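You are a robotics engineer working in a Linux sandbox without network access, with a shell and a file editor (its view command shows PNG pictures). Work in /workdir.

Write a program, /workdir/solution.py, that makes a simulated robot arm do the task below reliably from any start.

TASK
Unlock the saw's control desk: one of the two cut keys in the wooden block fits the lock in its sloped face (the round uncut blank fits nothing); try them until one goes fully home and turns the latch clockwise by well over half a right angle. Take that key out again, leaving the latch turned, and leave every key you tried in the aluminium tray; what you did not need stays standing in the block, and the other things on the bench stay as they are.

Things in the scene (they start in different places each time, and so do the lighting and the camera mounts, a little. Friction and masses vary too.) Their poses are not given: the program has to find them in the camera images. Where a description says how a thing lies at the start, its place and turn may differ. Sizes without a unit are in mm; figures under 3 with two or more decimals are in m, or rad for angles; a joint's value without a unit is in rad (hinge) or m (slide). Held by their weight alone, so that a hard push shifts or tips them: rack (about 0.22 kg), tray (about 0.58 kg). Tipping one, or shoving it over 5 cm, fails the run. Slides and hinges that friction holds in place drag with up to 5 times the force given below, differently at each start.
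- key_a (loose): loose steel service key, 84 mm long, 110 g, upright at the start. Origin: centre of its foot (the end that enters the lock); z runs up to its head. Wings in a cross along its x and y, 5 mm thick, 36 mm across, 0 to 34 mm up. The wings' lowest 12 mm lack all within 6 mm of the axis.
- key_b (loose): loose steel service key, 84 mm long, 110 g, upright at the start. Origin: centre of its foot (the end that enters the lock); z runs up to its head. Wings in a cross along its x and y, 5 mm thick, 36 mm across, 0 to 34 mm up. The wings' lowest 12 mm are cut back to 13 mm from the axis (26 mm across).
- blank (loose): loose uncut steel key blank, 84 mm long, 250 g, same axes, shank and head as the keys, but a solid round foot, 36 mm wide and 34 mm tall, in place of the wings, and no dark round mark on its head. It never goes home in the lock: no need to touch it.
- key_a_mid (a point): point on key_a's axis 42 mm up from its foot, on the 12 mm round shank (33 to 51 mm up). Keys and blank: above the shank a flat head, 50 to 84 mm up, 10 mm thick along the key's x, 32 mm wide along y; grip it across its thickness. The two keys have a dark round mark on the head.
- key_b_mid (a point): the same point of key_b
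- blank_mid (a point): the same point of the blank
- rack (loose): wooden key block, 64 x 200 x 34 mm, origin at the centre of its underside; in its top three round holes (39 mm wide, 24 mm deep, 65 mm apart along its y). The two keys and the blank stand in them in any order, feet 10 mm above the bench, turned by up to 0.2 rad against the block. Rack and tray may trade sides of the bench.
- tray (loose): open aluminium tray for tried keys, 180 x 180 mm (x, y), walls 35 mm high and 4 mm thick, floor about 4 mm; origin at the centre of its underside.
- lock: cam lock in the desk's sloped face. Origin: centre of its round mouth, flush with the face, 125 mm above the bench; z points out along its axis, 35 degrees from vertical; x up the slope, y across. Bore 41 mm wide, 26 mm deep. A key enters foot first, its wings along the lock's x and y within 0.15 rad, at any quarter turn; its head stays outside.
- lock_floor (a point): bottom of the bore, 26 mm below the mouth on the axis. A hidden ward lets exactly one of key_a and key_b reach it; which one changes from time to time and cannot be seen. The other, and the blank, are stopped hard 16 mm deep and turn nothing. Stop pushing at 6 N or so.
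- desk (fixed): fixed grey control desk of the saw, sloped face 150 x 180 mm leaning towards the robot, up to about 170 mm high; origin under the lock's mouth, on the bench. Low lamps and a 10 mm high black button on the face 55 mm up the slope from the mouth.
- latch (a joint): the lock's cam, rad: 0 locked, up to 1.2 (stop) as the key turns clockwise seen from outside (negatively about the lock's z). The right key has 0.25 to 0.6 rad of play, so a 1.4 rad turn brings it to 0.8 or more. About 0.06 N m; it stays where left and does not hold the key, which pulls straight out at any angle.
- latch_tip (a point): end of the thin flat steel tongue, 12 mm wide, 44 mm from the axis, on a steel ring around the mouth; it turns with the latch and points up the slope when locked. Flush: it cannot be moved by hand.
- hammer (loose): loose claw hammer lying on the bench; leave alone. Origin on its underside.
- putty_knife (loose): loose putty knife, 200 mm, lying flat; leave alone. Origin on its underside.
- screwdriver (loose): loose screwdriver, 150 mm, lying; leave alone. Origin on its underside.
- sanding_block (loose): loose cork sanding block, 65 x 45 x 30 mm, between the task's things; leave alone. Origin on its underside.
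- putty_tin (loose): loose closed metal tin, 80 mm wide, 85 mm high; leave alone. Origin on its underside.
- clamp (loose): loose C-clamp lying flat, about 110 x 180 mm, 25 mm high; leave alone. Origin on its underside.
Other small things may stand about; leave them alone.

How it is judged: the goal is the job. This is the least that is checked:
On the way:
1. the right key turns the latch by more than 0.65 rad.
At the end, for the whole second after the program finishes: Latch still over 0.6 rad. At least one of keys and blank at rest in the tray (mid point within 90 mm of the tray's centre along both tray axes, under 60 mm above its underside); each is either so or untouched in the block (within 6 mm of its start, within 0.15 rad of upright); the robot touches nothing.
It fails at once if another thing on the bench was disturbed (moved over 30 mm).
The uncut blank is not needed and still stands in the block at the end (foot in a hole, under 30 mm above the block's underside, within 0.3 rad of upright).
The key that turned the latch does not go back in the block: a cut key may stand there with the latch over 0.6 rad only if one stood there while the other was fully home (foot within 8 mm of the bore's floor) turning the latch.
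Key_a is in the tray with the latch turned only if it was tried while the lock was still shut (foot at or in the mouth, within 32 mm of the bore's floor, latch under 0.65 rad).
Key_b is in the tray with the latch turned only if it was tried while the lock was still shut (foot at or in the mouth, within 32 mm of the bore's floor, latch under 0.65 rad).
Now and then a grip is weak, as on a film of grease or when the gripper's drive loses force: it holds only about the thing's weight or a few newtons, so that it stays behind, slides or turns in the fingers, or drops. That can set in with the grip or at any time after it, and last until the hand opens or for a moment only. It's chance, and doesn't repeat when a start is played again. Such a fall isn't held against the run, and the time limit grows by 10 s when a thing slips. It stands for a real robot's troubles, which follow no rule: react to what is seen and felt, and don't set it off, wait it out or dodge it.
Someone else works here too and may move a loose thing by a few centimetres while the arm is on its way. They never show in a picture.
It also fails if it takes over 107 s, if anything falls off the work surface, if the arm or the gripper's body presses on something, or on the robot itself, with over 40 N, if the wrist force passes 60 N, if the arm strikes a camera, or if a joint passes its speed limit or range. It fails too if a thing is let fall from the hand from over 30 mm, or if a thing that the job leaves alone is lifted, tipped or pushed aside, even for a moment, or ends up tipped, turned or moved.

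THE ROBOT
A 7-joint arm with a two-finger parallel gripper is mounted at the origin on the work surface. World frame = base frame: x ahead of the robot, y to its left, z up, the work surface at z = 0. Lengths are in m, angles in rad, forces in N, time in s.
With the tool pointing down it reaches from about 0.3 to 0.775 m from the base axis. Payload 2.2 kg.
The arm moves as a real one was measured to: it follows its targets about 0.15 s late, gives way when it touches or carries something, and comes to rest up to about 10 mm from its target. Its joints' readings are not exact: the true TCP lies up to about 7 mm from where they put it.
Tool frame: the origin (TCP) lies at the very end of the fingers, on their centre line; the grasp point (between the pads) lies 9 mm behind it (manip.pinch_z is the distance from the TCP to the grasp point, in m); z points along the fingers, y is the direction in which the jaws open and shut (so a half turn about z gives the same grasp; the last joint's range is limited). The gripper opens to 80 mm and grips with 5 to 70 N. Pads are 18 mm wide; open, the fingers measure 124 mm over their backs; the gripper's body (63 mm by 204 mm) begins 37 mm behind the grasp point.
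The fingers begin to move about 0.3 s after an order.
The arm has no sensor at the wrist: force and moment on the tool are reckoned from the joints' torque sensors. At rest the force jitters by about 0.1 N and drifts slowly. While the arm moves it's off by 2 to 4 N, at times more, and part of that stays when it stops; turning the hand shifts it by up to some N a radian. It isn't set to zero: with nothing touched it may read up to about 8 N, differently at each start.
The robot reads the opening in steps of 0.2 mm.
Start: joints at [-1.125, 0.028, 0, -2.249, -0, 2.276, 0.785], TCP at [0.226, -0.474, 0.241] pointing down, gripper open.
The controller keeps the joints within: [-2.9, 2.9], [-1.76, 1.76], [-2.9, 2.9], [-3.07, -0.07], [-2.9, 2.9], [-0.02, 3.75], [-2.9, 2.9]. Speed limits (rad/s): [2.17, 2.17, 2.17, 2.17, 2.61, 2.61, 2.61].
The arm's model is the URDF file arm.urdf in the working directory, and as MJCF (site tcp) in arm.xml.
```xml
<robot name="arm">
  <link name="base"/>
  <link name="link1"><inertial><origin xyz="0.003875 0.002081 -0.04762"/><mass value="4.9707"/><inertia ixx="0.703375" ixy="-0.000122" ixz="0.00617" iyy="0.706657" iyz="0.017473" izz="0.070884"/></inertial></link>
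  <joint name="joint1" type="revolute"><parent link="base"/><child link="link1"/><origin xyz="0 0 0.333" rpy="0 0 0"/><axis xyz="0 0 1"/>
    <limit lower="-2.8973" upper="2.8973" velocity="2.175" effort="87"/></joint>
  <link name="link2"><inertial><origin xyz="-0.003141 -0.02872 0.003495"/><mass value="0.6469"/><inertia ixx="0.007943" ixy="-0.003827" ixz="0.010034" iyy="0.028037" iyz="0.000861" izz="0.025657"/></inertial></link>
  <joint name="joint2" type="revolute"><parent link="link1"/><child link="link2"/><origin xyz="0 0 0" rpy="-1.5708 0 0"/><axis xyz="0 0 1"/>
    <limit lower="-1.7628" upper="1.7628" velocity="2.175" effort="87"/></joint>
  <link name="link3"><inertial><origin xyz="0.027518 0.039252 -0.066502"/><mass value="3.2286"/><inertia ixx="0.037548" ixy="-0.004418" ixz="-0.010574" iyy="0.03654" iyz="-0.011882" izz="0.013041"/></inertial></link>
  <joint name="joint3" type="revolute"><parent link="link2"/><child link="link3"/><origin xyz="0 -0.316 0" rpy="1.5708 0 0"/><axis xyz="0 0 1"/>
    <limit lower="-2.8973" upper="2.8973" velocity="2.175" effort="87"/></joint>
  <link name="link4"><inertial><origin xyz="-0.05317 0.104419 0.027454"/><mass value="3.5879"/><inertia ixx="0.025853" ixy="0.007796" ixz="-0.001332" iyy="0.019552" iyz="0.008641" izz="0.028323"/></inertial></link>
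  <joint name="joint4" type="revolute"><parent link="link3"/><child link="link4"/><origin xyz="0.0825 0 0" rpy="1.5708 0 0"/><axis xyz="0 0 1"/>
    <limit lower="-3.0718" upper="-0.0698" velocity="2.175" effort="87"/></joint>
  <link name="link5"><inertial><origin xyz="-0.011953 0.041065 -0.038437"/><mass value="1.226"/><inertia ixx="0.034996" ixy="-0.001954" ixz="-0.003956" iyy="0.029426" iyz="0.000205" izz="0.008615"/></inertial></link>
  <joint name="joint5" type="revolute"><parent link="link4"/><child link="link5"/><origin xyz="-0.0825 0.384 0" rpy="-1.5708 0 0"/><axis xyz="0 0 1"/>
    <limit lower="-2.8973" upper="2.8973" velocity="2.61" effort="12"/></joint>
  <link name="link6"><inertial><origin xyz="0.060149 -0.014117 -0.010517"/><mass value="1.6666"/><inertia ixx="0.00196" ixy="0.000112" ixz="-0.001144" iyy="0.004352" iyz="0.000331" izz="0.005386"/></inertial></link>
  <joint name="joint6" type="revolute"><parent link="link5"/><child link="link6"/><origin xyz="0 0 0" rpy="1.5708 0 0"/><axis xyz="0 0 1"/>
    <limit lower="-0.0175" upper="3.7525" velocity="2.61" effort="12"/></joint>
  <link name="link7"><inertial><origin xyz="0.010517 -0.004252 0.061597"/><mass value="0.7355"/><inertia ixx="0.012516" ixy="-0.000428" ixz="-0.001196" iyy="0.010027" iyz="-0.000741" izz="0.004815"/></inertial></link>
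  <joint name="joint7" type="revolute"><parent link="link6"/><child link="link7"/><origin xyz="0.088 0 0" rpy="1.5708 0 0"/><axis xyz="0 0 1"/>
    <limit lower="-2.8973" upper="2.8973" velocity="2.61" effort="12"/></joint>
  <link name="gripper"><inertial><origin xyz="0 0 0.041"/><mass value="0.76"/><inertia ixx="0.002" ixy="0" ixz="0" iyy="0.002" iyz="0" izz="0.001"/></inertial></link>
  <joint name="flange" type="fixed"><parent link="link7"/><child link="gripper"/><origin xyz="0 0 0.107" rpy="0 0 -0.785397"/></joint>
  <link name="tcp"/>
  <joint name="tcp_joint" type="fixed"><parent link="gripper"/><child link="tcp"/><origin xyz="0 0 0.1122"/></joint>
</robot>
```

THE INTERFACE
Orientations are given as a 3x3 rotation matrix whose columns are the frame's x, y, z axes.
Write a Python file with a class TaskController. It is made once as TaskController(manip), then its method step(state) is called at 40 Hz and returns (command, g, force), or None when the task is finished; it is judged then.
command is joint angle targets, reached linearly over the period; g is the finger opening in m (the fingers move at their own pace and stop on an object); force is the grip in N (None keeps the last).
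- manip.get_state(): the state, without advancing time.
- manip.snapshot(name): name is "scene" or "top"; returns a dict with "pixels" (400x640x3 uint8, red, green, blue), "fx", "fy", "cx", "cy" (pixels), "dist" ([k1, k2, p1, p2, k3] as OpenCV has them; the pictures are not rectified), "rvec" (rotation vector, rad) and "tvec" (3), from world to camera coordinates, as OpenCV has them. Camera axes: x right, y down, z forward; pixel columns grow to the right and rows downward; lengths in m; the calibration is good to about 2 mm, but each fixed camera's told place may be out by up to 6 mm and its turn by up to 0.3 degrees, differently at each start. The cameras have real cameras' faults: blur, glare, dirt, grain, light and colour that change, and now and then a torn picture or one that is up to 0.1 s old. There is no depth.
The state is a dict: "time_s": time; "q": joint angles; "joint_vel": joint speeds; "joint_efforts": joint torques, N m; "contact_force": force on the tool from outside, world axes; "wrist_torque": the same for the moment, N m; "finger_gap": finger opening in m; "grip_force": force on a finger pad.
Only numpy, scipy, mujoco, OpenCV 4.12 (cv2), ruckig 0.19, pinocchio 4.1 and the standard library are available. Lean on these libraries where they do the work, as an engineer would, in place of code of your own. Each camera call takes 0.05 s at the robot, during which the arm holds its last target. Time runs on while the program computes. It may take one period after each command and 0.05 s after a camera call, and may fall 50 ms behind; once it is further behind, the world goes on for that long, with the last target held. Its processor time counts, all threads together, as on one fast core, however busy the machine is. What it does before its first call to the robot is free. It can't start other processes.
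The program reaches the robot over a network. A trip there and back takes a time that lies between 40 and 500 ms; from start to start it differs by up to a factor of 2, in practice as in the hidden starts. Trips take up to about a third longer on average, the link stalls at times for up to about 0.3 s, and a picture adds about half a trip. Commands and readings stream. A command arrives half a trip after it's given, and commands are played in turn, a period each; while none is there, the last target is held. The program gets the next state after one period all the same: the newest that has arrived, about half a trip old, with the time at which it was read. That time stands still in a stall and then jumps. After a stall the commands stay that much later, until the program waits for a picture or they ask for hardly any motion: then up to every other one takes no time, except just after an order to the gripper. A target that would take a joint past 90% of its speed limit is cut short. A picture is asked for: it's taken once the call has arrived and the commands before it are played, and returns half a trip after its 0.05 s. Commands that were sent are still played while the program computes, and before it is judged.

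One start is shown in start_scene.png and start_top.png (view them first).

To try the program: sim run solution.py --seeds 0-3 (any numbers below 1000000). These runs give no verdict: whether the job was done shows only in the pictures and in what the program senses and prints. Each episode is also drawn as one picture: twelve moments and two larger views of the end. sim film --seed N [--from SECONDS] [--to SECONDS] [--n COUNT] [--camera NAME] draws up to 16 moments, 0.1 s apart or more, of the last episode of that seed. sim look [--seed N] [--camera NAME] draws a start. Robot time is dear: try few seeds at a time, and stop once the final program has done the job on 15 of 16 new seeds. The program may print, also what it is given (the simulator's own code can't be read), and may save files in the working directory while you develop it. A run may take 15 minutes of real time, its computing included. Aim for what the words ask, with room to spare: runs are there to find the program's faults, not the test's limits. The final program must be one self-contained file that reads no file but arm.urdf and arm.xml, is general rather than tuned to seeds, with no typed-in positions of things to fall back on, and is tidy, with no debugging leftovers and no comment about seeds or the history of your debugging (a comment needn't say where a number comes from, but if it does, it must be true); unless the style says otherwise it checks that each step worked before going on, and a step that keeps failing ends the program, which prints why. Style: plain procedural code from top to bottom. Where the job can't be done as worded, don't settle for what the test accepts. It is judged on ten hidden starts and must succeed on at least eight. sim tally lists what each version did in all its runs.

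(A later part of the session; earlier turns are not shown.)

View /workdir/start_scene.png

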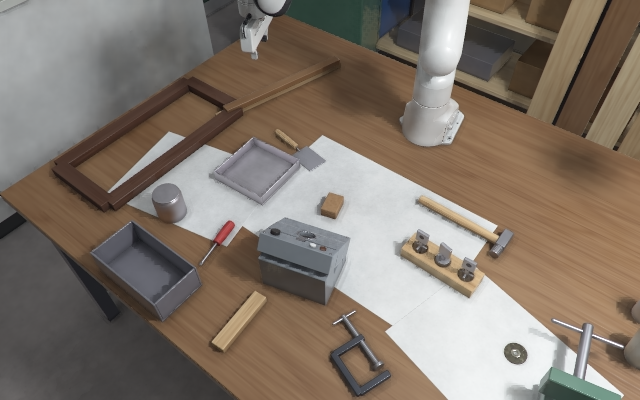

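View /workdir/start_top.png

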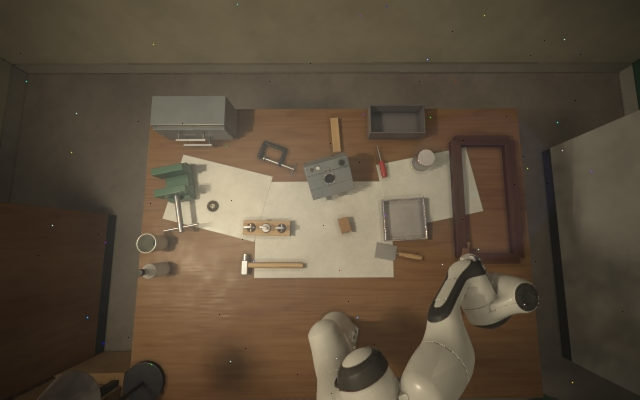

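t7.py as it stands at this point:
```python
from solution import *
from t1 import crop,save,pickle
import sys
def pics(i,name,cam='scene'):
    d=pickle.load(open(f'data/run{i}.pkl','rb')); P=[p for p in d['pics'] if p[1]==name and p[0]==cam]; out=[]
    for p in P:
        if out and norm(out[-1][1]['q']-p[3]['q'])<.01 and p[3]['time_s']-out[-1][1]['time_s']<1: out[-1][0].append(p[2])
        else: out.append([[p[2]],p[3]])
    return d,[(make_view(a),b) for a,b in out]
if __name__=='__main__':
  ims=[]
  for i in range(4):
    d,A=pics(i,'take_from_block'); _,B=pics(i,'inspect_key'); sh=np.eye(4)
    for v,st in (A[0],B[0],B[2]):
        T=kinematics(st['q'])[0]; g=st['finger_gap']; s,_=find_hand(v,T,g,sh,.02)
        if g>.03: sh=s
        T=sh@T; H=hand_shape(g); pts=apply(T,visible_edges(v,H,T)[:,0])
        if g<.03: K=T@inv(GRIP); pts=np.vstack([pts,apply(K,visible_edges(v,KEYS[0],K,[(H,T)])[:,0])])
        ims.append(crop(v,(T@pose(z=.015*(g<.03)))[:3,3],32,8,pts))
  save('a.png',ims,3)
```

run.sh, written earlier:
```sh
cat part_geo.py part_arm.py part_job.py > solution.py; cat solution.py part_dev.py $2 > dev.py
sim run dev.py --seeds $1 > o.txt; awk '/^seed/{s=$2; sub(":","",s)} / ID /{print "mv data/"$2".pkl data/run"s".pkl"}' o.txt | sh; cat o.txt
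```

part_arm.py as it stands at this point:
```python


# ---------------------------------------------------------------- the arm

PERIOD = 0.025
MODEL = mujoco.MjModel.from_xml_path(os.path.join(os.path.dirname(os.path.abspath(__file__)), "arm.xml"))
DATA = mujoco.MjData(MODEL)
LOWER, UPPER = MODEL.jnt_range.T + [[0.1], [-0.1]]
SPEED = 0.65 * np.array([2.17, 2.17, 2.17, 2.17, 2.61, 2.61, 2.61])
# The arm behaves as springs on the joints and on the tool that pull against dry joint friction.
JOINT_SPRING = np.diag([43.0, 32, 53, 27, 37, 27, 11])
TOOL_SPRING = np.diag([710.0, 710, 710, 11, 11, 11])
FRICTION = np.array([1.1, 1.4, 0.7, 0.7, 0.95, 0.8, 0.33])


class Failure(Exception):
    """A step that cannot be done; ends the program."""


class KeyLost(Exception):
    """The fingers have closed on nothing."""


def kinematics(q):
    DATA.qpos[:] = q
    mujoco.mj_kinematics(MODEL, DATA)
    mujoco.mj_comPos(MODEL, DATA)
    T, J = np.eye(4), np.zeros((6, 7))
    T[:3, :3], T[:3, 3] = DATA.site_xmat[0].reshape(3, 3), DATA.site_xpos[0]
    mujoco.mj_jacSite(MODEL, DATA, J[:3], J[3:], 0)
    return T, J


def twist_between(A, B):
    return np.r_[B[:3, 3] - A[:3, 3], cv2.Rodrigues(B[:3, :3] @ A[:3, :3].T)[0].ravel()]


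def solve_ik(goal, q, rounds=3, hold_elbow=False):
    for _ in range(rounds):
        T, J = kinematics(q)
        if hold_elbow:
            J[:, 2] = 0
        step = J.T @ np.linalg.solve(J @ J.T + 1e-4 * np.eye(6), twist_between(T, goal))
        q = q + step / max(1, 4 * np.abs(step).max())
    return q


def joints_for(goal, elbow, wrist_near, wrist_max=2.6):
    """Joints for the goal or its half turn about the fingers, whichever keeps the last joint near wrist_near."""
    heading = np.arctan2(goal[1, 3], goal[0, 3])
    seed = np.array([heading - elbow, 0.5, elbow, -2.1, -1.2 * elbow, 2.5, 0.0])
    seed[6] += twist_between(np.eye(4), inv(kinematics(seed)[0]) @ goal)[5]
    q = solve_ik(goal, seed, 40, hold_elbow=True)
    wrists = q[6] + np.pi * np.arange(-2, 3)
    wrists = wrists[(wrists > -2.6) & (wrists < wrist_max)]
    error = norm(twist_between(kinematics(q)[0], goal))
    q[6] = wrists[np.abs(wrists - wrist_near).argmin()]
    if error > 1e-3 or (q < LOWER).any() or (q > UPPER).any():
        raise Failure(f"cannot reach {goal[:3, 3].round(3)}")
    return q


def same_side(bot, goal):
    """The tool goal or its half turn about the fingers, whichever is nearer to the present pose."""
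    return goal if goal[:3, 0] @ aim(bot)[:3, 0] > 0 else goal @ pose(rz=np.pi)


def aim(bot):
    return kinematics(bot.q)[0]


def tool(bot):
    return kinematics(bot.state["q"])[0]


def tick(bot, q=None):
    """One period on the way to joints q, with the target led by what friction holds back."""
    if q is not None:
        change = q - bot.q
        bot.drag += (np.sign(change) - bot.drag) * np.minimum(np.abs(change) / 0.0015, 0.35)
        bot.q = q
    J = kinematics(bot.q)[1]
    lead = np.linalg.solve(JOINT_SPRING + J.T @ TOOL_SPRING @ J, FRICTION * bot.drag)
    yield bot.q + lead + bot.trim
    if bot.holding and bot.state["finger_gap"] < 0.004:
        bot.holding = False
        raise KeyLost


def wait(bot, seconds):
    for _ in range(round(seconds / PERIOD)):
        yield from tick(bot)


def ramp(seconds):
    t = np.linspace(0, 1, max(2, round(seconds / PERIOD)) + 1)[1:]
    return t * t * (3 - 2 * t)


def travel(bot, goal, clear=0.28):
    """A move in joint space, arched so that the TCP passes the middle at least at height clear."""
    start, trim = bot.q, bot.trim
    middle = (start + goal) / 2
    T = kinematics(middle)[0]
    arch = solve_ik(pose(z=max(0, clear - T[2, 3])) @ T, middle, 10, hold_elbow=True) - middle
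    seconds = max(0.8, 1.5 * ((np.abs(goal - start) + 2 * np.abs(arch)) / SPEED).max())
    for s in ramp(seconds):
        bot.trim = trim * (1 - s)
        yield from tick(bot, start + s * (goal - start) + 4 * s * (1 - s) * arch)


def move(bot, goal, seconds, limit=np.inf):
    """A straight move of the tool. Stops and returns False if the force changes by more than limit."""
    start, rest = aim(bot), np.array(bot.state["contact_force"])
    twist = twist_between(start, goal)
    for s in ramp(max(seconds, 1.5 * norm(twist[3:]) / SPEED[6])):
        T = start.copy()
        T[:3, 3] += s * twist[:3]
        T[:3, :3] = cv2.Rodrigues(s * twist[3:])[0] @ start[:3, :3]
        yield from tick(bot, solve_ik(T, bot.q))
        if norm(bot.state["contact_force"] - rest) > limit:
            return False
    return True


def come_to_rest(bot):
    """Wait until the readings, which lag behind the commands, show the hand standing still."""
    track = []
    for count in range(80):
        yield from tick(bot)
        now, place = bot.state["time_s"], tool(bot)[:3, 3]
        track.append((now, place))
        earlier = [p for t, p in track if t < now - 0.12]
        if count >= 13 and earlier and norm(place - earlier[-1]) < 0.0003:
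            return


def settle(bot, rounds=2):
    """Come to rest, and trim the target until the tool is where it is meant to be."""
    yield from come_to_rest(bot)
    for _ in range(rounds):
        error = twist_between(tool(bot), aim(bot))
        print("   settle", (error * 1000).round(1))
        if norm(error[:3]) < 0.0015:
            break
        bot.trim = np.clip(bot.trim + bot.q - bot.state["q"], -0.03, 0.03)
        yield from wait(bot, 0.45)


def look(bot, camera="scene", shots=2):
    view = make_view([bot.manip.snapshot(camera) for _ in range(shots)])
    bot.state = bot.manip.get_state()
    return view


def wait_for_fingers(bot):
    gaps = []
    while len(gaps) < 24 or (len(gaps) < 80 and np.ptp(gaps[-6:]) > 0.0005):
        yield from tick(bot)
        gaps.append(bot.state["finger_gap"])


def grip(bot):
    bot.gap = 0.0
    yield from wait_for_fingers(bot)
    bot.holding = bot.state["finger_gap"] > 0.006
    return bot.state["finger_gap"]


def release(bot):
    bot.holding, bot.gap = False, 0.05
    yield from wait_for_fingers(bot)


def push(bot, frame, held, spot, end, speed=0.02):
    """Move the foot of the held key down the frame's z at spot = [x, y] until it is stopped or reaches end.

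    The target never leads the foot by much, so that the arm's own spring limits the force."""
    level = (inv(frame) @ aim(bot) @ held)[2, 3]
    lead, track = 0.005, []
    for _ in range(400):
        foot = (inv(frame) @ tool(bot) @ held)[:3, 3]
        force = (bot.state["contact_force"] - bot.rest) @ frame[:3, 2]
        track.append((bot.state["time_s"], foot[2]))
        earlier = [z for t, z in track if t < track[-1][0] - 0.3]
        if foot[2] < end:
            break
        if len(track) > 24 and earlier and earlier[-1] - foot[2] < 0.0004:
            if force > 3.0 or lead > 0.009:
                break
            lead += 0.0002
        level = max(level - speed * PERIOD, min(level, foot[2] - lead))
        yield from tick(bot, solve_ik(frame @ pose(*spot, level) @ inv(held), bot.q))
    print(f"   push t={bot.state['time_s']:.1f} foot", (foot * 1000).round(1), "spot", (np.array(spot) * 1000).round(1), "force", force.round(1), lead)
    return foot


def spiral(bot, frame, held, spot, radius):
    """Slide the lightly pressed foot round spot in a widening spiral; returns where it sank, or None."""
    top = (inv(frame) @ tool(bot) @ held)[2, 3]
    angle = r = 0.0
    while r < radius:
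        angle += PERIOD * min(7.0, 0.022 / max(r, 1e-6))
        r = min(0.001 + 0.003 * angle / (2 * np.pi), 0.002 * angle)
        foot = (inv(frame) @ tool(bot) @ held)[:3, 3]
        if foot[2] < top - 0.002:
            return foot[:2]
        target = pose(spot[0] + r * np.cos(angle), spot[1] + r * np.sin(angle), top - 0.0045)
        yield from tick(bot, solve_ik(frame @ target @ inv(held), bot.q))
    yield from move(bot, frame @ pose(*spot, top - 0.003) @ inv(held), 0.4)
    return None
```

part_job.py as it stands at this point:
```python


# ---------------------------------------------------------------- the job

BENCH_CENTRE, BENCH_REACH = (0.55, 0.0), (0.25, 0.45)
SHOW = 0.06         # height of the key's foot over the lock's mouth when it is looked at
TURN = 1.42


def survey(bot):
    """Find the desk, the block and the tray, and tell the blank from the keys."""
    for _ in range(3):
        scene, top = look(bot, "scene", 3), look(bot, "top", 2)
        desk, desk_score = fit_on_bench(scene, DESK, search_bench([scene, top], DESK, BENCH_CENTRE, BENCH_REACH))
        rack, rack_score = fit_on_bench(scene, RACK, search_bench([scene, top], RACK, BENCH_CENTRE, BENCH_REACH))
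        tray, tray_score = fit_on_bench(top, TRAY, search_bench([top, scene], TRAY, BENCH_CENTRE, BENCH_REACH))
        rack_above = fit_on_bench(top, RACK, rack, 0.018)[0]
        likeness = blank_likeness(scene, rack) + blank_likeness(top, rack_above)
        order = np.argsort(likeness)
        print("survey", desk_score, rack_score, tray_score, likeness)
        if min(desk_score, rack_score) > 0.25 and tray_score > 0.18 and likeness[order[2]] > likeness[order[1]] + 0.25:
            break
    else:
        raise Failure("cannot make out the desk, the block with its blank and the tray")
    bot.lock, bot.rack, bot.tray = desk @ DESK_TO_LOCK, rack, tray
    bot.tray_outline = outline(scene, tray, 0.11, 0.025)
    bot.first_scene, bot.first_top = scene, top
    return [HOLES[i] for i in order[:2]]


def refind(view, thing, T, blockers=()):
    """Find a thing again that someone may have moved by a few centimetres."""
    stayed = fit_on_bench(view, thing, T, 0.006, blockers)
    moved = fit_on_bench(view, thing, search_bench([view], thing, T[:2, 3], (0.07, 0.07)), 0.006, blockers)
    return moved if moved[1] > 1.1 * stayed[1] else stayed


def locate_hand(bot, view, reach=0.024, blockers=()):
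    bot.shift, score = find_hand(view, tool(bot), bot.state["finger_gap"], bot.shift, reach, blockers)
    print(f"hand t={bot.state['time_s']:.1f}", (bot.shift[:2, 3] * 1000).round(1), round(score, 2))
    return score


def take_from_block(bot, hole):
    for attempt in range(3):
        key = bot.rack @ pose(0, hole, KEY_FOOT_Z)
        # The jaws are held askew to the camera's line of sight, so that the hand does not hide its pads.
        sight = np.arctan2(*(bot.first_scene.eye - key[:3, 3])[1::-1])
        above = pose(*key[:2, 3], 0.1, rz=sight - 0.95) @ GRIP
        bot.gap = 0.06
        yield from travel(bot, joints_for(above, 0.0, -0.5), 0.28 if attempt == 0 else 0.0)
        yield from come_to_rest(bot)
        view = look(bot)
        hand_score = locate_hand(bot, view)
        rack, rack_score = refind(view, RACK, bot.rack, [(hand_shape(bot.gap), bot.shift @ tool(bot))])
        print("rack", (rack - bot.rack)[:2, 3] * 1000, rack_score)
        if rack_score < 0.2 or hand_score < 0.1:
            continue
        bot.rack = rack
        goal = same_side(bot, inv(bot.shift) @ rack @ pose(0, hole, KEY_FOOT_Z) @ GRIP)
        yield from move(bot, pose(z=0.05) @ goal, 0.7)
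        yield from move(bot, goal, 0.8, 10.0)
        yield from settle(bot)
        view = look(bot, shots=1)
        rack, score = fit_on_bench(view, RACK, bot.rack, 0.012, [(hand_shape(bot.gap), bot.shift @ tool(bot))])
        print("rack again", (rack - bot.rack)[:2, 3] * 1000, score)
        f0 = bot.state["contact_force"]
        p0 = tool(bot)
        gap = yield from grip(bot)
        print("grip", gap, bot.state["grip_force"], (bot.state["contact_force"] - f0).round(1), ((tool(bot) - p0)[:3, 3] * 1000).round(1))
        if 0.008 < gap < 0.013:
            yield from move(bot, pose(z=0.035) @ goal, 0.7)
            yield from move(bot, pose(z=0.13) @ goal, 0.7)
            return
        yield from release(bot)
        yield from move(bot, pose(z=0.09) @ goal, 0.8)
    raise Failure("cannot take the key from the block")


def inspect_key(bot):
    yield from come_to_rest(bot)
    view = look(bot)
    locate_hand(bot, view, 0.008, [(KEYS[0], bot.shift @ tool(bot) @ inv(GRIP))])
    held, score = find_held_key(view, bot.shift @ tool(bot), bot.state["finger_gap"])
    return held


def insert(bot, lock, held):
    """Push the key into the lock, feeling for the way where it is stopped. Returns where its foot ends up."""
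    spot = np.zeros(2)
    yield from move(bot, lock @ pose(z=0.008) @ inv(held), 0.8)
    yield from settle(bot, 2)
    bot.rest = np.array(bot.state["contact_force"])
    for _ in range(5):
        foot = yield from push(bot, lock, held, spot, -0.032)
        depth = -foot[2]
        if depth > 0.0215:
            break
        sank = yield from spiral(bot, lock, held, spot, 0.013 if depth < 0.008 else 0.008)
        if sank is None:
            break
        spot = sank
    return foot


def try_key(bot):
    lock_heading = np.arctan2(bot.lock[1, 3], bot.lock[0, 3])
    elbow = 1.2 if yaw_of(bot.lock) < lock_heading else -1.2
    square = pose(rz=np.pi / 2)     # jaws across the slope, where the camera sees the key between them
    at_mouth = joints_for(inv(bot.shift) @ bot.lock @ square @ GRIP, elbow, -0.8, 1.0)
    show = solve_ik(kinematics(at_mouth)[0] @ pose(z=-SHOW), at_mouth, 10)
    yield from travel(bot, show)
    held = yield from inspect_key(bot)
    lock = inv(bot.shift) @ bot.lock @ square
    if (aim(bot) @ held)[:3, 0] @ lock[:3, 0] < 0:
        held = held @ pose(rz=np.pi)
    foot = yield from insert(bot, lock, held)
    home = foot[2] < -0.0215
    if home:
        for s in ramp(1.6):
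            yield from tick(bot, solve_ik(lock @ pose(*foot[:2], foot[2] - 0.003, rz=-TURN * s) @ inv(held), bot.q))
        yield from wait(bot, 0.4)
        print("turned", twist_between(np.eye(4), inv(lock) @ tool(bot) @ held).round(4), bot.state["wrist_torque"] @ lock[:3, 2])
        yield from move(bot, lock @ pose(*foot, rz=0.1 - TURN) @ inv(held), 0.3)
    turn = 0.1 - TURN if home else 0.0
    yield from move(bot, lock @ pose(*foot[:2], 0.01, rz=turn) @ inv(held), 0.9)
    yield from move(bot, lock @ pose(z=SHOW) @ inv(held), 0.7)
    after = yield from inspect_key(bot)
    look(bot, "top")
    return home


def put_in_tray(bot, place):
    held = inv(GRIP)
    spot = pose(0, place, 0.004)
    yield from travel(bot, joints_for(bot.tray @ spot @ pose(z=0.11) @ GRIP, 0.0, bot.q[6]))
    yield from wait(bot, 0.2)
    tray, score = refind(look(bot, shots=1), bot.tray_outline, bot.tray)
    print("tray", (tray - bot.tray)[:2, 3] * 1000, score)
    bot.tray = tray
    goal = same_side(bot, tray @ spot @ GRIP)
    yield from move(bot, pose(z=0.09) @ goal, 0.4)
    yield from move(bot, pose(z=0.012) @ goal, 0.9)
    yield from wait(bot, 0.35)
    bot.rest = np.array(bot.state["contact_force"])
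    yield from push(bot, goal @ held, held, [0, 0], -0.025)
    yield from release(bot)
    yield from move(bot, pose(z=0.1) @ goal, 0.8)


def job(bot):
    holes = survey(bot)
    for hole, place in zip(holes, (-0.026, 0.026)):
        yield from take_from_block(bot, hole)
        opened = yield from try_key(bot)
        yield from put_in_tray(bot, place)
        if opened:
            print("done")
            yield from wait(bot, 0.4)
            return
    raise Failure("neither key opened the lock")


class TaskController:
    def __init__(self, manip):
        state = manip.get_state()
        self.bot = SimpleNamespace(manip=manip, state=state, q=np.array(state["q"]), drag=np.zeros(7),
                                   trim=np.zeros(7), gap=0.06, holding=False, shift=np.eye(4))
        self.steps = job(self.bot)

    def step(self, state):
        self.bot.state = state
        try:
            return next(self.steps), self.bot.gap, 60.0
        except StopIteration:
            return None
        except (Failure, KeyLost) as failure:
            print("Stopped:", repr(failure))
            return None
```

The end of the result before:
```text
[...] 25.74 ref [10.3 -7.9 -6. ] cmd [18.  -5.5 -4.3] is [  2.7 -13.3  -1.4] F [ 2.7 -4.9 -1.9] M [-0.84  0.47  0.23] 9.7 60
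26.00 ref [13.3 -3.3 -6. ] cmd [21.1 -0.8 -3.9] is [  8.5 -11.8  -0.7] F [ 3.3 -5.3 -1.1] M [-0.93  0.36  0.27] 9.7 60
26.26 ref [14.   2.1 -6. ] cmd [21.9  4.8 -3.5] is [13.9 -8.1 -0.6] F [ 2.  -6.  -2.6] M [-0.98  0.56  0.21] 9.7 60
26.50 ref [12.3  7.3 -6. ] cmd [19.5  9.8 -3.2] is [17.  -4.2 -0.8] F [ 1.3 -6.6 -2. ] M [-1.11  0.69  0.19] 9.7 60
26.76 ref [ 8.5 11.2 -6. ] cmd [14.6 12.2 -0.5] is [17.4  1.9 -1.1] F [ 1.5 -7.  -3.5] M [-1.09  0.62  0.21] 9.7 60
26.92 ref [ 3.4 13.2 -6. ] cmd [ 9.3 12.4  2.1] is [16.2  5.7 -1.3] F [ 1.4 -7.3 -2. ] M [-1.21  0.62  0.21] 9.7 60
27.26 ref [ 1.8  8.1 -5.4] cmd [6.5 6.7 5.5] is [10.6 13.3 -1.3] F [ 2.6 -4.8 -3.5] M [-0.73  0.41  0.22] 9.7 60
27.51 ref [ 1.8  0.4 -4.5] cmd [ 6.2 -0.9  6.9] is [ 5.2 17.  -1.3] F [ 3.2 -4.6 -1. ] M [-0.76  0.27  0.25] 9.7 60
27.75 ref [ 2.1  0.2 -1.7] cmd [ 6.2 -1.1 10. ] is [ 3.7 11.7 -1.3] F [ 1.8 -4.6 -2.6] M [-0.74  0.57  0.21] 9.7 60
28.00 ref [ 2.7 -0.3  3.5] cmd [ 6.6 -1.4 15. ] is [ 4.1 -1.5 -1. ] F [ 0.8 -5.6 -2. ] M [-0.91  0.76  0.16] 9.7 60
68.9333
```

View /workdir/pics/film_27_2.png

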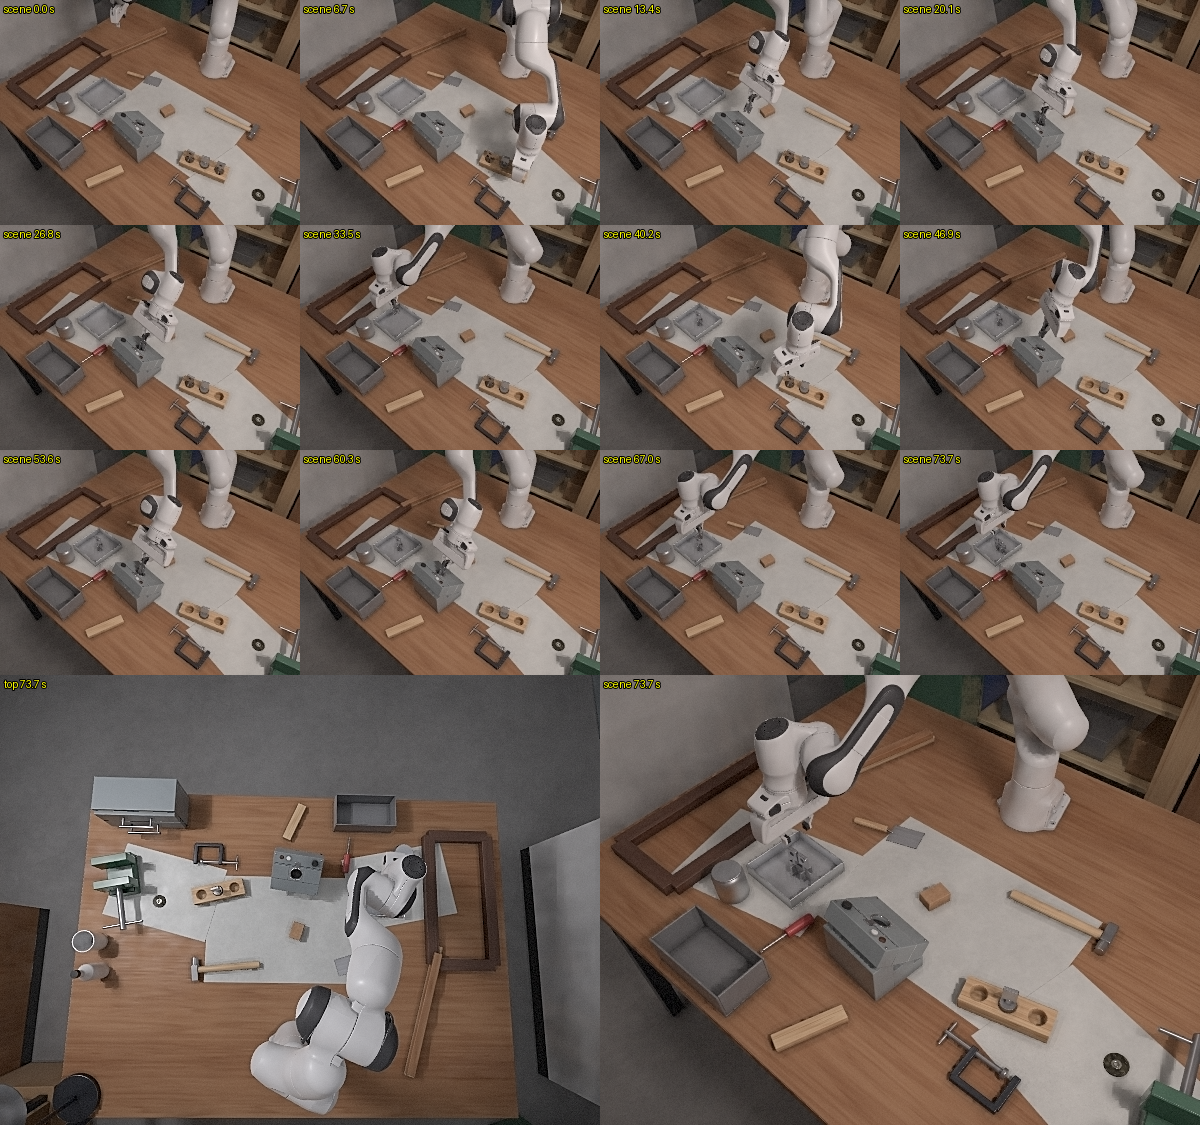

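```bash
cd /workdir; cat > idn2.py <<'E'
from t7 import *
from scipy.optimize import least_squares
from scipy.ndimage import gaussian_filter1d as gf
Kq=np.array([40,30,50,25,35,25,10.]); Dq=np.array([4,6,5,5,3,2,1.])
for i in range(4):
    d=pickle.load(open(f'data/run{i}.pkl','rb')); log=d['log']
    T=np.array([l[0]['time_s'] for l in log]); Q=np.array([l[0]['q'] for l in log]); V=np.array([l[0]['joint_vel'] for l in log]); C=np.array([l[2] for l in log]); E=np.array([l[0]['joint_efforts'] for l in log])
    L=inv(d['bot']['shift'])@d['bot']['lock']
    KJ=[kinematics(q) for q in Q]; foot=np.array([(k[0]@inv(GRIP))[:3,3] for k in KJ]); fl=apply(inv(L),foot)
    hold=np.array([l[0]['finger_gap']<.02 for l in log])
    free=~((norm(fl[:,:2],axis=1)<.03)&(fl[:,2]<.002))&(foot[:,2]>.012)
    print('run',i)
    for j in range(7):
        X=[];Y=[];LK=[]
        for n in range(16,len(T)-1):
            if not free[n] or T[n]-T[n-16]>.5: continue
            # arm creeping to rest under a target that has been constant
            if np.ptp(C[n-12:n+1],axis=0).max()>.004 or abs(V[n,j])<.006 or abs(V[n]).max()>.15: continue
            J=KJ[n][1]; K=np.diag(Kq)+J.T@np.diag([750]*3+[15]*3)@J; D=np.diag(Dq)+J.T@np.diag([37]*3+[2]*3)@J
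            tau=K@(C[n-8]-Q[n])-D@V[n]+hold[n]*J[2]*-1.08
            X.append(np.sign(V[n,j])); Y.append(tau[j]); LK.append(abs(Q[n,2])>.5)
        X,Y,LK=map(np.array,(X,Y,LK)); f=lambda m:'%5.2f±%.2f(%2d)'%(np.median(Y[m]),Y[m].std(),m.sum()) if m.any() else '      -       '
        lk=abs(Q[:,2])>1
        print(j+1,'down',f((X>0)&~LK),f((X<0)&~LK),'lock',f((X>0)&LK),f((X<0)&LK),'load',np.median(E[~lk,j]).round(1),np.median(E[lk,j]).round(1))
E
python idn2.py
```

```text
run 0
1 down -2.13±1.75( 3)       -        lock  0.40±0.05(10) -0.86±0.85(16) load 3.0 3.8
2 down -1.80±0.23( 6)       -        lock  0.02±0.35(27) -1.05±0.15(14) load -35.0 -19.9
3 down       -        -0.16±1.35(17) lock  2.14±0.71(37)  0.57±0.15( 7) load 3.1 19.0
4 down  3.38±0.05( 5)       -        lock  2.78±0.21(28)  0.66±0.10(14) load 21.5 13.0
5 down       -              -        lock  0.64±0.01(13) -1.34±0.11(33) load 0.2 0.3
6 down  1.68±0.17(17)       -        lock  1.07±0.03( 4) -0.29±0.05( 6) load 3.5 3.6
7 down  0.28±0.01( 3) -0.38±0.01( 9) lock       -              -        load 0.2 0.5
run 1
1 down       -         3.04±2.26( 3) lock  0.62±0.83(15) -1.05±0.47(28) load -2.1 -1.7
2 down -1.66±1.35( 7) -1.84±0.93(11) lock -0.11±0.38(25) -1.06±0.22(14) load -34.0 -26.2
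3 down  0.12±2.19(10) -0.58±0.04( 4) lock -0.76±0.29(24) -2.39±0.81(42) load -1.2 -21.2
4 down  3.29±0.53( 9)       -        lock  2.61±0.21(41)  0.40±0.22(21) load 19.3 14.4
5 down  1.05±0.08( 3)       -        lock  1.44±0.09(48) -0.61±0.02(13) load 1.4 1.1
6 down  1.88±0.25(12)       -        lock       -        -0.13±0.03( 2) load 3.4 2.5
7 down       -        -0.38±0.03( 9) lock       -        -0.32±0.00(11) load -0.0 -0.2
run 2
1 down -5.82±1.35( 8) -2.44±0.00( 1) lock  0.61±0.30(14) -0.24±0.92(20) load 0.1 0.4
2 down 32.69±15.67( 7) -2.31±0.67(10) lock  0.47±0.43(29) -0.86±0.15(14) load -44.0 -19.8
3 down -6.58±0.31( 3)  0.37±2.01(19) lock  2.22±0.76(32)  0.23±0.19(12) load 1.3 15.2
4 down  2.14±8.12(21)       -        lock  2.61±0.15(34)  0.82±0.07(15) load 22.0 17.1
5 down       -        -1.08±0.00( 1) lock  0.71±0.01(13) -1.26±0.11(44) load -0.1 0.4
6 down  1.39±2.19(11)       -        lock  1.18±0.33( 6) -0.30±0.04( 6) load 3.6 2.2
7 down  0.32±0.03( 6) -0.39±0.02(13) lock  0.28±0.00( 6)       -        load -0.0 0.5
run 3
1 down       -        -0.34±0.00( 1) lock  0.70±0.95(17) -0.39±0.04( 3) load 0.1 -0.6
2 down -1.81±0.10( 6) -1.05±1.29( 8) lock  0.32±0.40(18) -1.04±0.19(14) load -38.0 -23.8
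3 down -0.96±2.21( 5) -0.43±0.07( 4) lock -0.94±0.09( 3) -2.62±0.87(34) load 0.6 -18.3
4 down  3.50±0.53( 9)       -        lock  3.00±0.06( 3)  0.59±0.13(15) load 20.0 15.7
5 down       -              -        lock  1.19±0.10(17) -0.63±0.02(14) load 0.3 0.8
6 down  2.08±0.30( 9)       -        lock  1.04±0.01( 2) -0.22±0.03( 3) load 3.3 2.2
7 down       -        -0.38±0.01( 9) lock       -              -        load -0.1 -0.3
```

```bash
cd /workdir; cat > idn3.py <<'E'
from t7 import *
from scipy.optimize import least_squares
from scipy.ndimage import gaussian_filter1d as gf
Kq=np.array([40,30,50,25,35,25,10.]); Dq=np.array([4,6,5,5,3,2,1.])
rows=[]
for i in map(int,sys.argv[1:]):
    d=pickle.load(open(f'data/run{i}.pkl','rb')); log=d['log']
    T=np.array([l[0]['time_s'] for l in log]); Q=np.array([l[0]['q'] for l in log]); V=np.array([l[0]['joint_vel'] for l in log]); C=np.array([l[2] for l in log])
    L=inv(d['bot']['shift'])@d['bot']['lock']; A=np.gradient(gf(V,1.5,axis=0),axis=0)*40
    for n in range(20,len(T)-3):
        X,J=kinematics(Q[n]); foot=(X@inv(GRIP))[:3,3]; fl=apply(inv(L),foot[None])[0]
        if (norm(fl[:2])<.03 and fl[2]<-.0005) or foot[2]<.014 or abs(T[n+2]-T[n-18]-.5)>.03 or abs(V[n]).max()>.25: continue
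        DATA.qvel[:]=0; DATA.qacc[:]=0; mujoco.mj_forward(MODEL,DATA); g=DATA.qfrc_bias.copy(); Ma=np.zeros(7); mujoco.mj_mulM(MODEL,DATA,Ma,A[n])
        hold=log[n][0]['finger_gap']<.02
        rows.append((i,Q[n],V[n],C[n-18:n+1][::-1],J,g,Ma,hold))
I,Q,V,C,J,G,MA,H=[np.array(x) for x in zip(*rows)]; print(len(I)); seeds=sorted(set(I)); W=abs(V)>.01
def res(x):
    dl=x[25:][np.searchsorted(seeds,I)]; k=np.clip(dl.astype(int),0,17); fr=(dl-k)[:,None]; e=C[np.arange(len(I)),k]*(1-fr)+C[np.arange(len(I)),k+1]*fr-Q
    Je=np.einsum('nij,nj->ni',J,e); Jv=np.einsum('nij,nj->ni',J,V)
    tau=Kq*e-Dq*V*x[18]+np.einsum('nij,ni->nj',J,Je*np.r_[[x[16]]*3,[x[17]]*3]-Jv*np.r_[[37]*3,[2]*3]*x[19])-MA-J[:,2]*(1.08*H+x[14])[:,None]-x[15]*G
    return tau-np.sign(V)*(x[:7]+x[20]*abs(G))-x[7:14]
r=least_squares(lambda x:np.r_[res(x)[W],x[7:14]*.5],np.r_[np.ones(7),np.zeros(9),750,15,1,1,0,0,0,0,0,[8.3]*len(seeds)],loss='soft_l1',f_scale=.1,x_scale='jac')
x=r.x; print('fric',x[:7],'bias',x[7:14],'w,gscale',x[14:16],'K',x[16:20],'loadfric',x[20],x[25:]); e=res(x); print([np.median(abs(e[W[:,j],j])).round(2) for j in range(7)])
for s in seeds: print(s,np.array([np.median((e*np.sign(V))[W[:,j]&(I==s),j]) for j in range(7)]),np.array([np.median(e[W[:,j]&(I==s),j]) for j in range(7)]))
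E
python idn3.py 0 1 2 3
```

```text
2552
fric [0.759 1.479 0.952 0.73  0.945 0.745 0.295] bias [-0.032 -0.864  0.076  0.03   0.024 -0.012 -0.039] w,gscale [ 2.959 -0.064] K [183.776   4.419   1.24   -0.153] loadfric -0.021240687219630783 [ 9.487  9.069 12.209  8.799]
[np.float64(0.15), np.float64(0.35), np.float64(0.15), np.float64(0.24), np.float64(0.11), np.float64(0.13), np.float64(0.04)]
0 [ 0.021 -0.035  0.096  0.059  0.058  0.041 -0.016] [ 0.002 -0.028  0.001  0.026 -0.029  0.047  0.011]
1 [-0.047  0.106 -0.002 -0.102  0.04   0.069  0.005] [ 0.083 -0.016  0.003  0.066  0.047  0.03   0.013]
2 [-0.029 -0.126 -0.099  0.055 -0.082 -0.12  -0.018] [-0.075  0.057  0.03  -0.023 -0.085 -0.081 -0.023]
3 [ 0.054  0.09  -0.016 -0.038  0.05   0.009  0.005] [ 0.029 -0.046 -0.013  0.009  0.067  0.019  0.012]
```

```bash
cd /workdir; cat > idn4.py <<'E'
from t7 import *
from scipy.optimize import least_squares
from multiprocessing import Pool
m=mujoco.MjModel.from_xml_path('arm.xml'); m.opt.timestep=.005; m.dof_solimp[:]=[.99,.999,.001,.5,2]; m.dof_solref[:]=[.01,1]
Kq=np.array([40,30,50,25,35,25,10.]); Dq=np.array([4,6,5,5,3,2,1.])
segs=[]
for i in range(4):
    d=pickle.load(open(f'data/run{i}.pkl','rb')); log=d['log']
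    T=np.array([l[0]['time_s'] for l in log]); Q=np.array([l[0]['q'] for l in log]); C=np.array([l[2] for l in log]); H=np.array([l[0]['finger_gap']<.02 for l in log])
    foot=np.array([(kinematics(q)[0]@inv(GRIP))[:3,3] for q in Q]); fl=apply(inv(inv(d['bot']['shift'])@d['bot']['lock']),foot)
    bad=((norm(fl[:,:2],axis=1)<.03)&(fl[:,2]<.0005))|((foot[:,2]<.014)&H)
    br=[0]+[n for n in range(1,len(T)) if T[n]-T[n-1]>.3 and np.ptp(C[n-10:n-1],axis=0).max()<.002]+[len(T)]
    for a,b in zip(br,br[1:]):
        a+=3; k=np.where(bad[a:b])[0]; b=a+k[0] if len(k) else b
        if b-a>40:
            t=np.arange(b-a)*.025; t0=np.median(T[a:b]-t)
            if np.ptp(T[a:b]-t)<.12: segs.append((i,t,T[a:b]-t0,Q[a:b],np.vstack([C[a-4],C[a:b]]),H[a],C[a-3:a]))
print(len(segs),[(s[0],len(s[1])) for s in segs])
def simu(x):
  out=[]
  for i,t,T,Q,C,h,C0 in segs:
    d=mujoco.MjData(m); d.qpos[:]=Q[0]; m.dof_damping[:]=Dq*x[18]
    Kx=np.r_[[x[16]*1000]*3,[x[17]*10]*3]; Dx=np.r_[[37]*3,[2]*3]*x[19]
    ts=np.arange(0,t[-1]+.05,.005); CC=np.vstack([C[:1],C0,C[1:]]); tt=np.arange(len(CC))*.025-.1
    c=np.array([np.interp(ts,tt+x[22+i],CC[:,j]) for j in range(7)]).T; J=np.zeros((6,7)); o=[]
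    for ci in c:
        m.dof_frictionloss[:]=np.abs(x[:7]+x[20]*.01*abs(d.qfrc_bias))
        mujoco.mj_step1(m,d); mujoco.mj_jac(m,d,J[:3],J[3:],d.xpos[-1],m.nbody-1); e=ci-d.qpos
        d.qfrc_applied[:]=Kq*x[21]*e+J.T@(Kx*(J@e)-Dx*(J@d.qvel))+d.qfrc_bias*(1-.01*x[15])-x[7:14]
        mujoco.mj_jacSite(m,d,J[:3],J[3:],0); d.qfrc_applied-=J[2]*(x[14]+1.08*h)
        mujoco.mj_step2(m,d); o.append(d.qpos.copy())
    o=np.array(o); sp=abs(np.gradient(Q,axis=0)).max(1)*40
    out.append((np.array([np.interp(T,ts,o[:,j]) for j in range(7)]).T-Q)/(1+sp/.1)[:,None])
  return np.r_[np.vstack(out).ravel(),x[7:14]*.01]
def jac(x):
    h=np.r_[[.03]*14,.1,.2,.02,.05,.03,.05,.2,.02,[.005]*4]; R=pool.map(simu,[x+s*v for v in np.diag(h) for s in (1,-1)])
    return np.array([(R[2*k]-R[2*k+1])/(2*h[k]) for k in range(len(x))]).T
pool=Pool(4)
x0=np.r_[1,1.2,.9,.8,.95,.75,.33,np.zeros(7),1.5,0,.75,1.5,1.1,.8,0,1,[.24]*4]
r=least_squares(simu,x0,jac,loss='soft_l1',f_scale=.002,max_nfev=14,x_scale='jac'); x=r.x
print('fric',x[:7],'bias',x[7:14],'w,g%',x[14:16],'K',x[16:20],'loadfric%',x[20],'kq',x[21],x[22:]); e=simu(x)[:-7].reshape(-1,7); print(np.median(abs(e),0)*1e3,e.std(0)*1e3)
E
time OMP_NUM_THREADS=1 python idn4.py
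```

```text
Traceback (most recent call last):
  File "/workdir/idn4.py", line 12, in <module>
    br=[0]+[n for n in range(1,len(T)) if T[n]-T[n-1]>.3 and np.ptp(C[n-10:n-1],axis=0).max()<.002]+[len(T)]
                                                             ~~~~~~^^^^^^^^^^^^^^^^^^^^
ValueError: zero-size array to reduction operation maximum which has no identity

real	0m0.392s
user	0m0.328s
sys	0m0.059s
```

```bash
cd /workdir; sed -i 's/br=\[0\]+\[n for n in range(1,/br=[n for n in range(12,/' idn4.py; time OMP_NUM_THREADS=1 python idn4.py
```

```text
23 [(0, 133), (0, 100), (0, 57), (0, 133), (0, 102), (0, 56), (1, 117), (1, 141), (1, 103), (1, 58), (1, 100), (1, 142), (1, 101), (1, 58), (2, 88), (2, 55), (2, 140), (3, 117), (3, 96), (3, 57), (3, 116), (3, 93), (3, 57)]
fric [0.928 0.923 0.708 0.375 0.991 0.825 0.325] bias [-0.036 -0.526 -0.051  0.51   0.01   0.099 -0.025] w,g% [ 2.58 -3.22] K [0.8   1.363 1.242 0.959] loadfric% 1.331079879131706 kq 1.007784418875058 [0.239 0.277 0.206 0.244]
[0.218 0.277 0.34  0.166 0.629 0.174 0.351] [0.72  0.929 1.111 0.353 1.205 0.516 0.85 ]

real	0m49.507s
user	2m31.828s
sys	0m0.216s
```

```bash
cd /workdir; python - <<'E'
s=open('part_arm.py').read()
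a=s.index('# The arm behaves'); b=s.index('class Failure')
s=s[:a]+'''# The arm behaves as springs on the joints and on the tool that pull against dry friction and
# against a share of its weight. The figures are fitted to recorded motions.
JOINT_SPRING = np.diag([40.0, 30, 50, 25, 35, 25, 10])
TOOL_SPRING = np.diag([800.0, 800, 800, 14, 14, 14])
FRICTION, FRICTION_PER_LOAD = np.array([0.93, 0.92, 0.71, 0.38, 0.99, 0.82, 0.32]), 0.013
TORQUE_BIAS, BIAS_PER_LOAD = np.array([0, -0.53, 0, 0.51, 0, 0.1, 0]), -0.032
HAND_WEIGHT, KEY_WEIGHT = 2.6, 1.1


'''+s[b:]
s=s.replace('''    lead = np.linalg.solve(JOINT_SPRING + J.T @ TOOL_SPRING @ J, FRICTION * bot.drag)
''','''    load = np.zeros(7)
    mujoco.mj_comVel(MODEL, DATA)
    mujoco.mj_rne(MODEL, DATA, 0, load)
    torque = (0.92 * bot.drag * (FRICTION + FRICTION_PER_LOAD * np.abs(load)) + TORQUE_BIAS
              + BIAS_PER_LOAD * load + J[2] * (HAND_WEIGHT + KEY_WEIGHT * bot.holding))
    lead = np.linalg.solve(JOINT_SPRING + J.T @ TOOL_SPRING @ J, torque)
''').replace("what friction holds back","what friction and weight hold back")
open('part_arm.py','w').write(s)
s=open('part_job.py').read()
s=s.replace("60.0","70.0").replace("pose(0, place, 0.004)","pose(place, place, 0.004)").replace("(-0.026, 0.026)","(-0.038, 0.038)")
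s=s.replace("""    yield from move(bot, pose(z=0.012) @ goal, 0.9)
""","""    yield from move(bot, pose(z=0.04) @ goal, 0.5)
    yield from move(bot, pose(z=0.008) @ goal, 0.9)
""")
open('part_job.py','w').write(s)
E
sh run.sh 0-3
```

```text
seed 0: ran (69.54 s, 2.08 s of it while the program computed)
  peaks (forces smoothed over 0.04 s; joint_speed as a share of its limit): {'wrist_N': 11.94, 'joint_speed': 0.64}
  printed:
    survey 0.54853445 0.46580377 0.42295232 [-1.159  0.123 -1.007]
    hand t=4.8 [-12.2  -0.9] 0.28
    rack [0.361 0.101] 0.46011627
       settle [ 1.9 -0.1  0.4  4.4 -5.4  7.5]
       settle [ 0.2  0.3 -0.   2.8 -0.8  9.3]
    rack again [0. 0.] 0.43603668
    grip 0.00968 69.8174500465393 [-0.1  0.  -0.1] [0.2 0.1 0.1]
    hand t=14.0 [-11.4  -0.9] 0.33
    held key 0 [ 0.4 -1.5] [0.22, 0.17] [ 0.004 -0.002 -0.07 ] 0.23
       settle [ 1.3 -0.4  2.2 -1.8 -6.1  3.8]
       settle [-0.4  0.5  0.8  0.8 -1.3  2.9]
       push t=18.9 foot [ -0.3  -0.7 -15.1] spot [0. 0.] force 5.7 0.005
    hand t=25.5 [-11.4  -1.1] 0.31
    held key 0 [ 3.  -0.4] [0.26, 0.21] [ 0.004 -0.001 -0.03 ] 0.26
    tray [-0.063 -0.37 ] 0.50944245
       push t=32.8 foot [-1.5  2.9 -0. ] spot [0 0] force 5.0 0.005
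    hand t=37.6 [-11.6  -0.8] 0.28
    rack [1.805 0.507] 0.48353451
       settle [ 2.   0.5  0.3  5.7 -4.6  4.8]
       settle [ 0.2  0.6 -0.2  3.1 -0.3  6.4]
    rack again [0.358 0.111] 0.4068639
    grip 0.00968 69.66771125793457 [ 0.1 -0.5 -0.5] [ 0.3 -0.   0. ]
    hand t=46.8 [-11.4  -1. ] 0.34
    held key 1 [ 3.1 -0.9] [0.2, 0.24] [ 0.006 -0.001 -0.07 ] 0.25
       settle [ 1.4 -0.4  2.5 -1.9 -6.6  4.1]
       settle [-0.4  0.6  0.9  0.8 -1.4  3.3]
       push t=53.1 foot [ -0.6  -0.3 -25.9] spot [0. 0.] force 6.7 0.005
    turned [ 0.004 -0.002 -0.026  0.004 -0.016 -1.389] 0.7410931486631175
    hand t=58.5 [-11.6  -0.8] 0.33
    held key 1 [ 3.6 -0.1] [0.18, 0.24] [ 0.006 -0.    -0.06 ] 0.25
    tray [0.063 0.37 ] 0.419268
       push t=65.8 foot [-2.2  3.1 -0.1] spot [0 0] force 3.0 0.005
    done
    ID r33007052
seed 1: ran (41.26 s, 1.43 s of it while the program computed)
  peaks (forces smoothed over 0.04 s; joint_speed as a share of its limit): {'wrist_N': 5.45, 'joint_speed': 0.63}
  printed:
    survey 0.50246066 0.38058317 0.4594431 [-0.823  0.206 -1.391]
    hand t=4.9 [ 5.1 10.4] 0.31
    rack [0.42  0.324] 0.38177603
       settle [ 1.6  0.2  0.5 -2.3 -6.5  4.1]
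       settle [ 0.7  0.7  0.1 -0.5 -2.4  1.1]
    rack again [-0.045 -0.372] 0.3554163
    grip 0.00968 69.34998750686646 [-0.1 -0.2 -1. ] [ 0.3 -0.1  0.1]
    hand t=14.2 [4.  7.1] 0.25
    held key 1 [ 0.4 -2.5] [0.19, 0.25] [-0.002 -0.003  0.07 ] 0.26
       settle [ 1.2  0.7  2.8  2.5 -7.7 -3.3]
       settle [-0.4 -0.6  1.5 -1.6 -2.6 -2.4]
       push t=24.7 foot [ -0.2  -1.4 -24.7] spot [0. 0.] force 3.4 0.007799999999999995
    turned [-0.001 -0.003 -0.025 -0.007  0.007 -1.394] 0.160037807711731
    hand t=30.2 [3.7 7.1] 0.28
    held key 1 [-0.5 -2.3] [0.18, 0.24] [-0.003 -0.002  0.08 ] 0.26
    tray [-0.02   0.374] 0.47930652
       push t=37.5 foot [-1.8 -2.9 -0.4] spot [0 0] force 3.9 0.005
    done
    ID r31440756
seed 2: ran (66.49 s, 2.06 s of it while the program computed)
  peaks (forces smoothed over 0.04 s; joint_speed as a share of its limit): {'wrist_N': 13.06, 'joint_speed': 0.65}; upsets: ['tray was moved 19 mm at 29.6 s']
  printed:
    survey 0.4726959 0.5226988 0.37490973 [-1.873  0.226 -2.202]
    hand t=4.5 [-2.3  6.4] 0.29
    rack [0. 0.] 0.51952046
       settle [ 2.4 -0.2  0.2  5.5 -5.5  8.8]
       settle [ 0.3  0.7 -0.2  4.2 -0.6 11. ]
    rack again [ 0.913 -0.54 ] 0.3493955
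    grip 0.00968 69.83117580413818 [ 0.4 -0.5 -0.5] [0.2 0.1 0.1]
    hand t=13.1 [-0.4  8.9] 0.26
    held key 0 [ 3.  -1.4] [0.23, 0.19] [-0.001 -0.002  0.06 ] 0.23
       settle [ 1.4 -0.4  2.1 -2.5 -5.7  3.9]
       settle [-0.3  0.5  0.6  0.5 -0.9  2.7]
       push t=16.5 foot [-0.3 -0.6 -0.8] spot [0. 0.] force 8.0 0.005
       push t=20.5 foot [ -1.5   0.3 -16.4] spot [-1.8 -0.2] force 6.4 0.005
    hand t=26.8 [-0.1  9.4] 0.28
    held key 0 [ 2.6 -2.4] [0.22, 0.18] [ 0.005 -0.003 -0.06 ] 0.24
    tray [17.1   -8.442] 0.33477297
       push t=33.3 foot [-1.7  3.8  0.3] spot [0 0] force 5.3 0.005
    hand t=37.6 [-1.4  7.4] 0.27
    rack [1.816 0.466] 0.51820165
       settle [ 2.1 -0.9  0.3  3.8 -6.3  8.7]
       settle [ 0.4  0.5 -0.1  3.5 -1.4 11.2]
    rack again [ 0.45 -0.28] 0.5240825
    grip 0.00968 69.60073113441467 [ 0.   0.4 -0.7] [0.3 0.1 0.1]
    hand t=46.3 [-3.3  8.1] 0.26
    held key 1 [2.6 0.8] [0.18, 0.22] [ 0.005  0.001 -0.05 ] 0.23
       settle [ 1.4 -0.4  2.1 -2.4 -5.7  4.1]
       settle [-0.3  0.5  0.7  0.5 -1.   3. ]
       push t=50.7 foot [ -0.3  -0.6 -12.8] spot [0. 0.] force 7.8 0.005
    hand t=56.9 [-2.9  8.4] 0.27
    held key 1 [ 1.9 -0.1] [0.19, 0.23] [ 0.004  0.    -0.05 ] 0.24
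    tray [0.391 0.358] 0.2617885
       push t=63.2 foot [-3.1  1.8  0.7] spot [0 0] force 3.9 0.005
    Stopped: Failure('neither key opened the lock')
    ID r34966051
seed 3: ran (68.98 s, 2.17 s of it while the program computed)
  peaks (forces smoothed over 0.04 s; joint_speed as a share of its limit): {'wrist_N': 8.68, 'joint_speed': 0.64}; upsets: ['tray was moved 25 mm at 27.9 s']
  printed:
    survey 0.4216258 0.47849068 0.46078742 [-0.664 -1.827 -1.981]
    hand t=4.7 [2. 5.] 0.34
    rack [0.375 0.01 ] 0.4602306
       settle [ 0.9 -1.5  0.5 -1.5 -6.9  3.2]
       settle [ 0.  -1.2  0.1 -0.2 -3.1  3.2]
    rack again [ 0.385 -0.365] 0.37246782
    grip 0.00968 69.85624194145203 [-0.2  0.  -0.8] [ 0.3 -0.1  0.1]
    hand t=13.8 [1.9 4.1] 0.3
    held key 0 [-1.8 -2.9] [0.24, 0.22] [-0.002 -0.003  0.01 ] 0.25
       settle [ 1.2  0.3  2.5  1.8 -7.4 -3. ]
       settle [-0.4 -0.6  1.3 -1.5 -2.2 -1.5]
       push t=18.9 foot [  0.6  -0.5 -14.8] spot [0. 0.] force 4.9 0.005
    hand t=25.2 [2.  4.5] 0.29
    held key 0 [-0.9 -3.1] [0.25, 0.22] [-0.001 -0.003  0.   ] 0.25
    tray [-12.825  21.36 ] 0.46688798
       push t=32.5 foot [-3.4 -1.1  0.3] spot [0 0] force 3.1 0.007199999999999996
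    hand t=36.7 [3.1 6.1] 0.33
    rack [ 0.769 -0.73 ] 0.46813902
       settle [ 0.8 -1.6  0.4 -2.7 -6.7  2.8]
       settle [-0.1 -1.1 -0.  -0.6 -2.7  2.6]
    rack again [0.75  0.008] 0.42005888
    grip 0.00968 69.73596811294556 [-0.9  0.1 -0.5] [ 0.3 -0.2  0.1]
    hand t=45.7 [1.8 4.6] 0.3
    held key 1 [ 0.5 -3.4] [0.2, 0.24] [-0.001 -0.003  0.03 ] 0.25
       settle [ 1.3  0.3  2.8  2.1 -8.1 -3.1]
       settle [-0.5 -0.7  1.4 -1.3 -2.4 -1.6]
       push t=52.6 foot [ -0.2  -1.3 -10.5] spot [0. 0.] force 3.1 0.005799999999999999
    hand t=58.9 [1.6 4.4] 0.31
    held key 1 [ 0.9 -3.5] [0.2, 0.23] [-0.001 -0.003  0.05 ] 0.24
    tray [ 0.367 -0.078] 0.3833853
       push t=65.6 foot [-2.3 -3.1  0.8] spot [0 0] force 3.7 0.005
    Stopped: Failure('neither key opened the lock')
    ID r34962585
seed 0 drawn, picture: /workdir/pics/film_31_0.png
seed 1 drawn, picture: /workdir/pics/film_31_1.png
seed 2 drawn, picture: /workdir/pics/film_31_2.png
seed 3 drawn, picture: /workdir/pics/film_31_3.png
4 run
```

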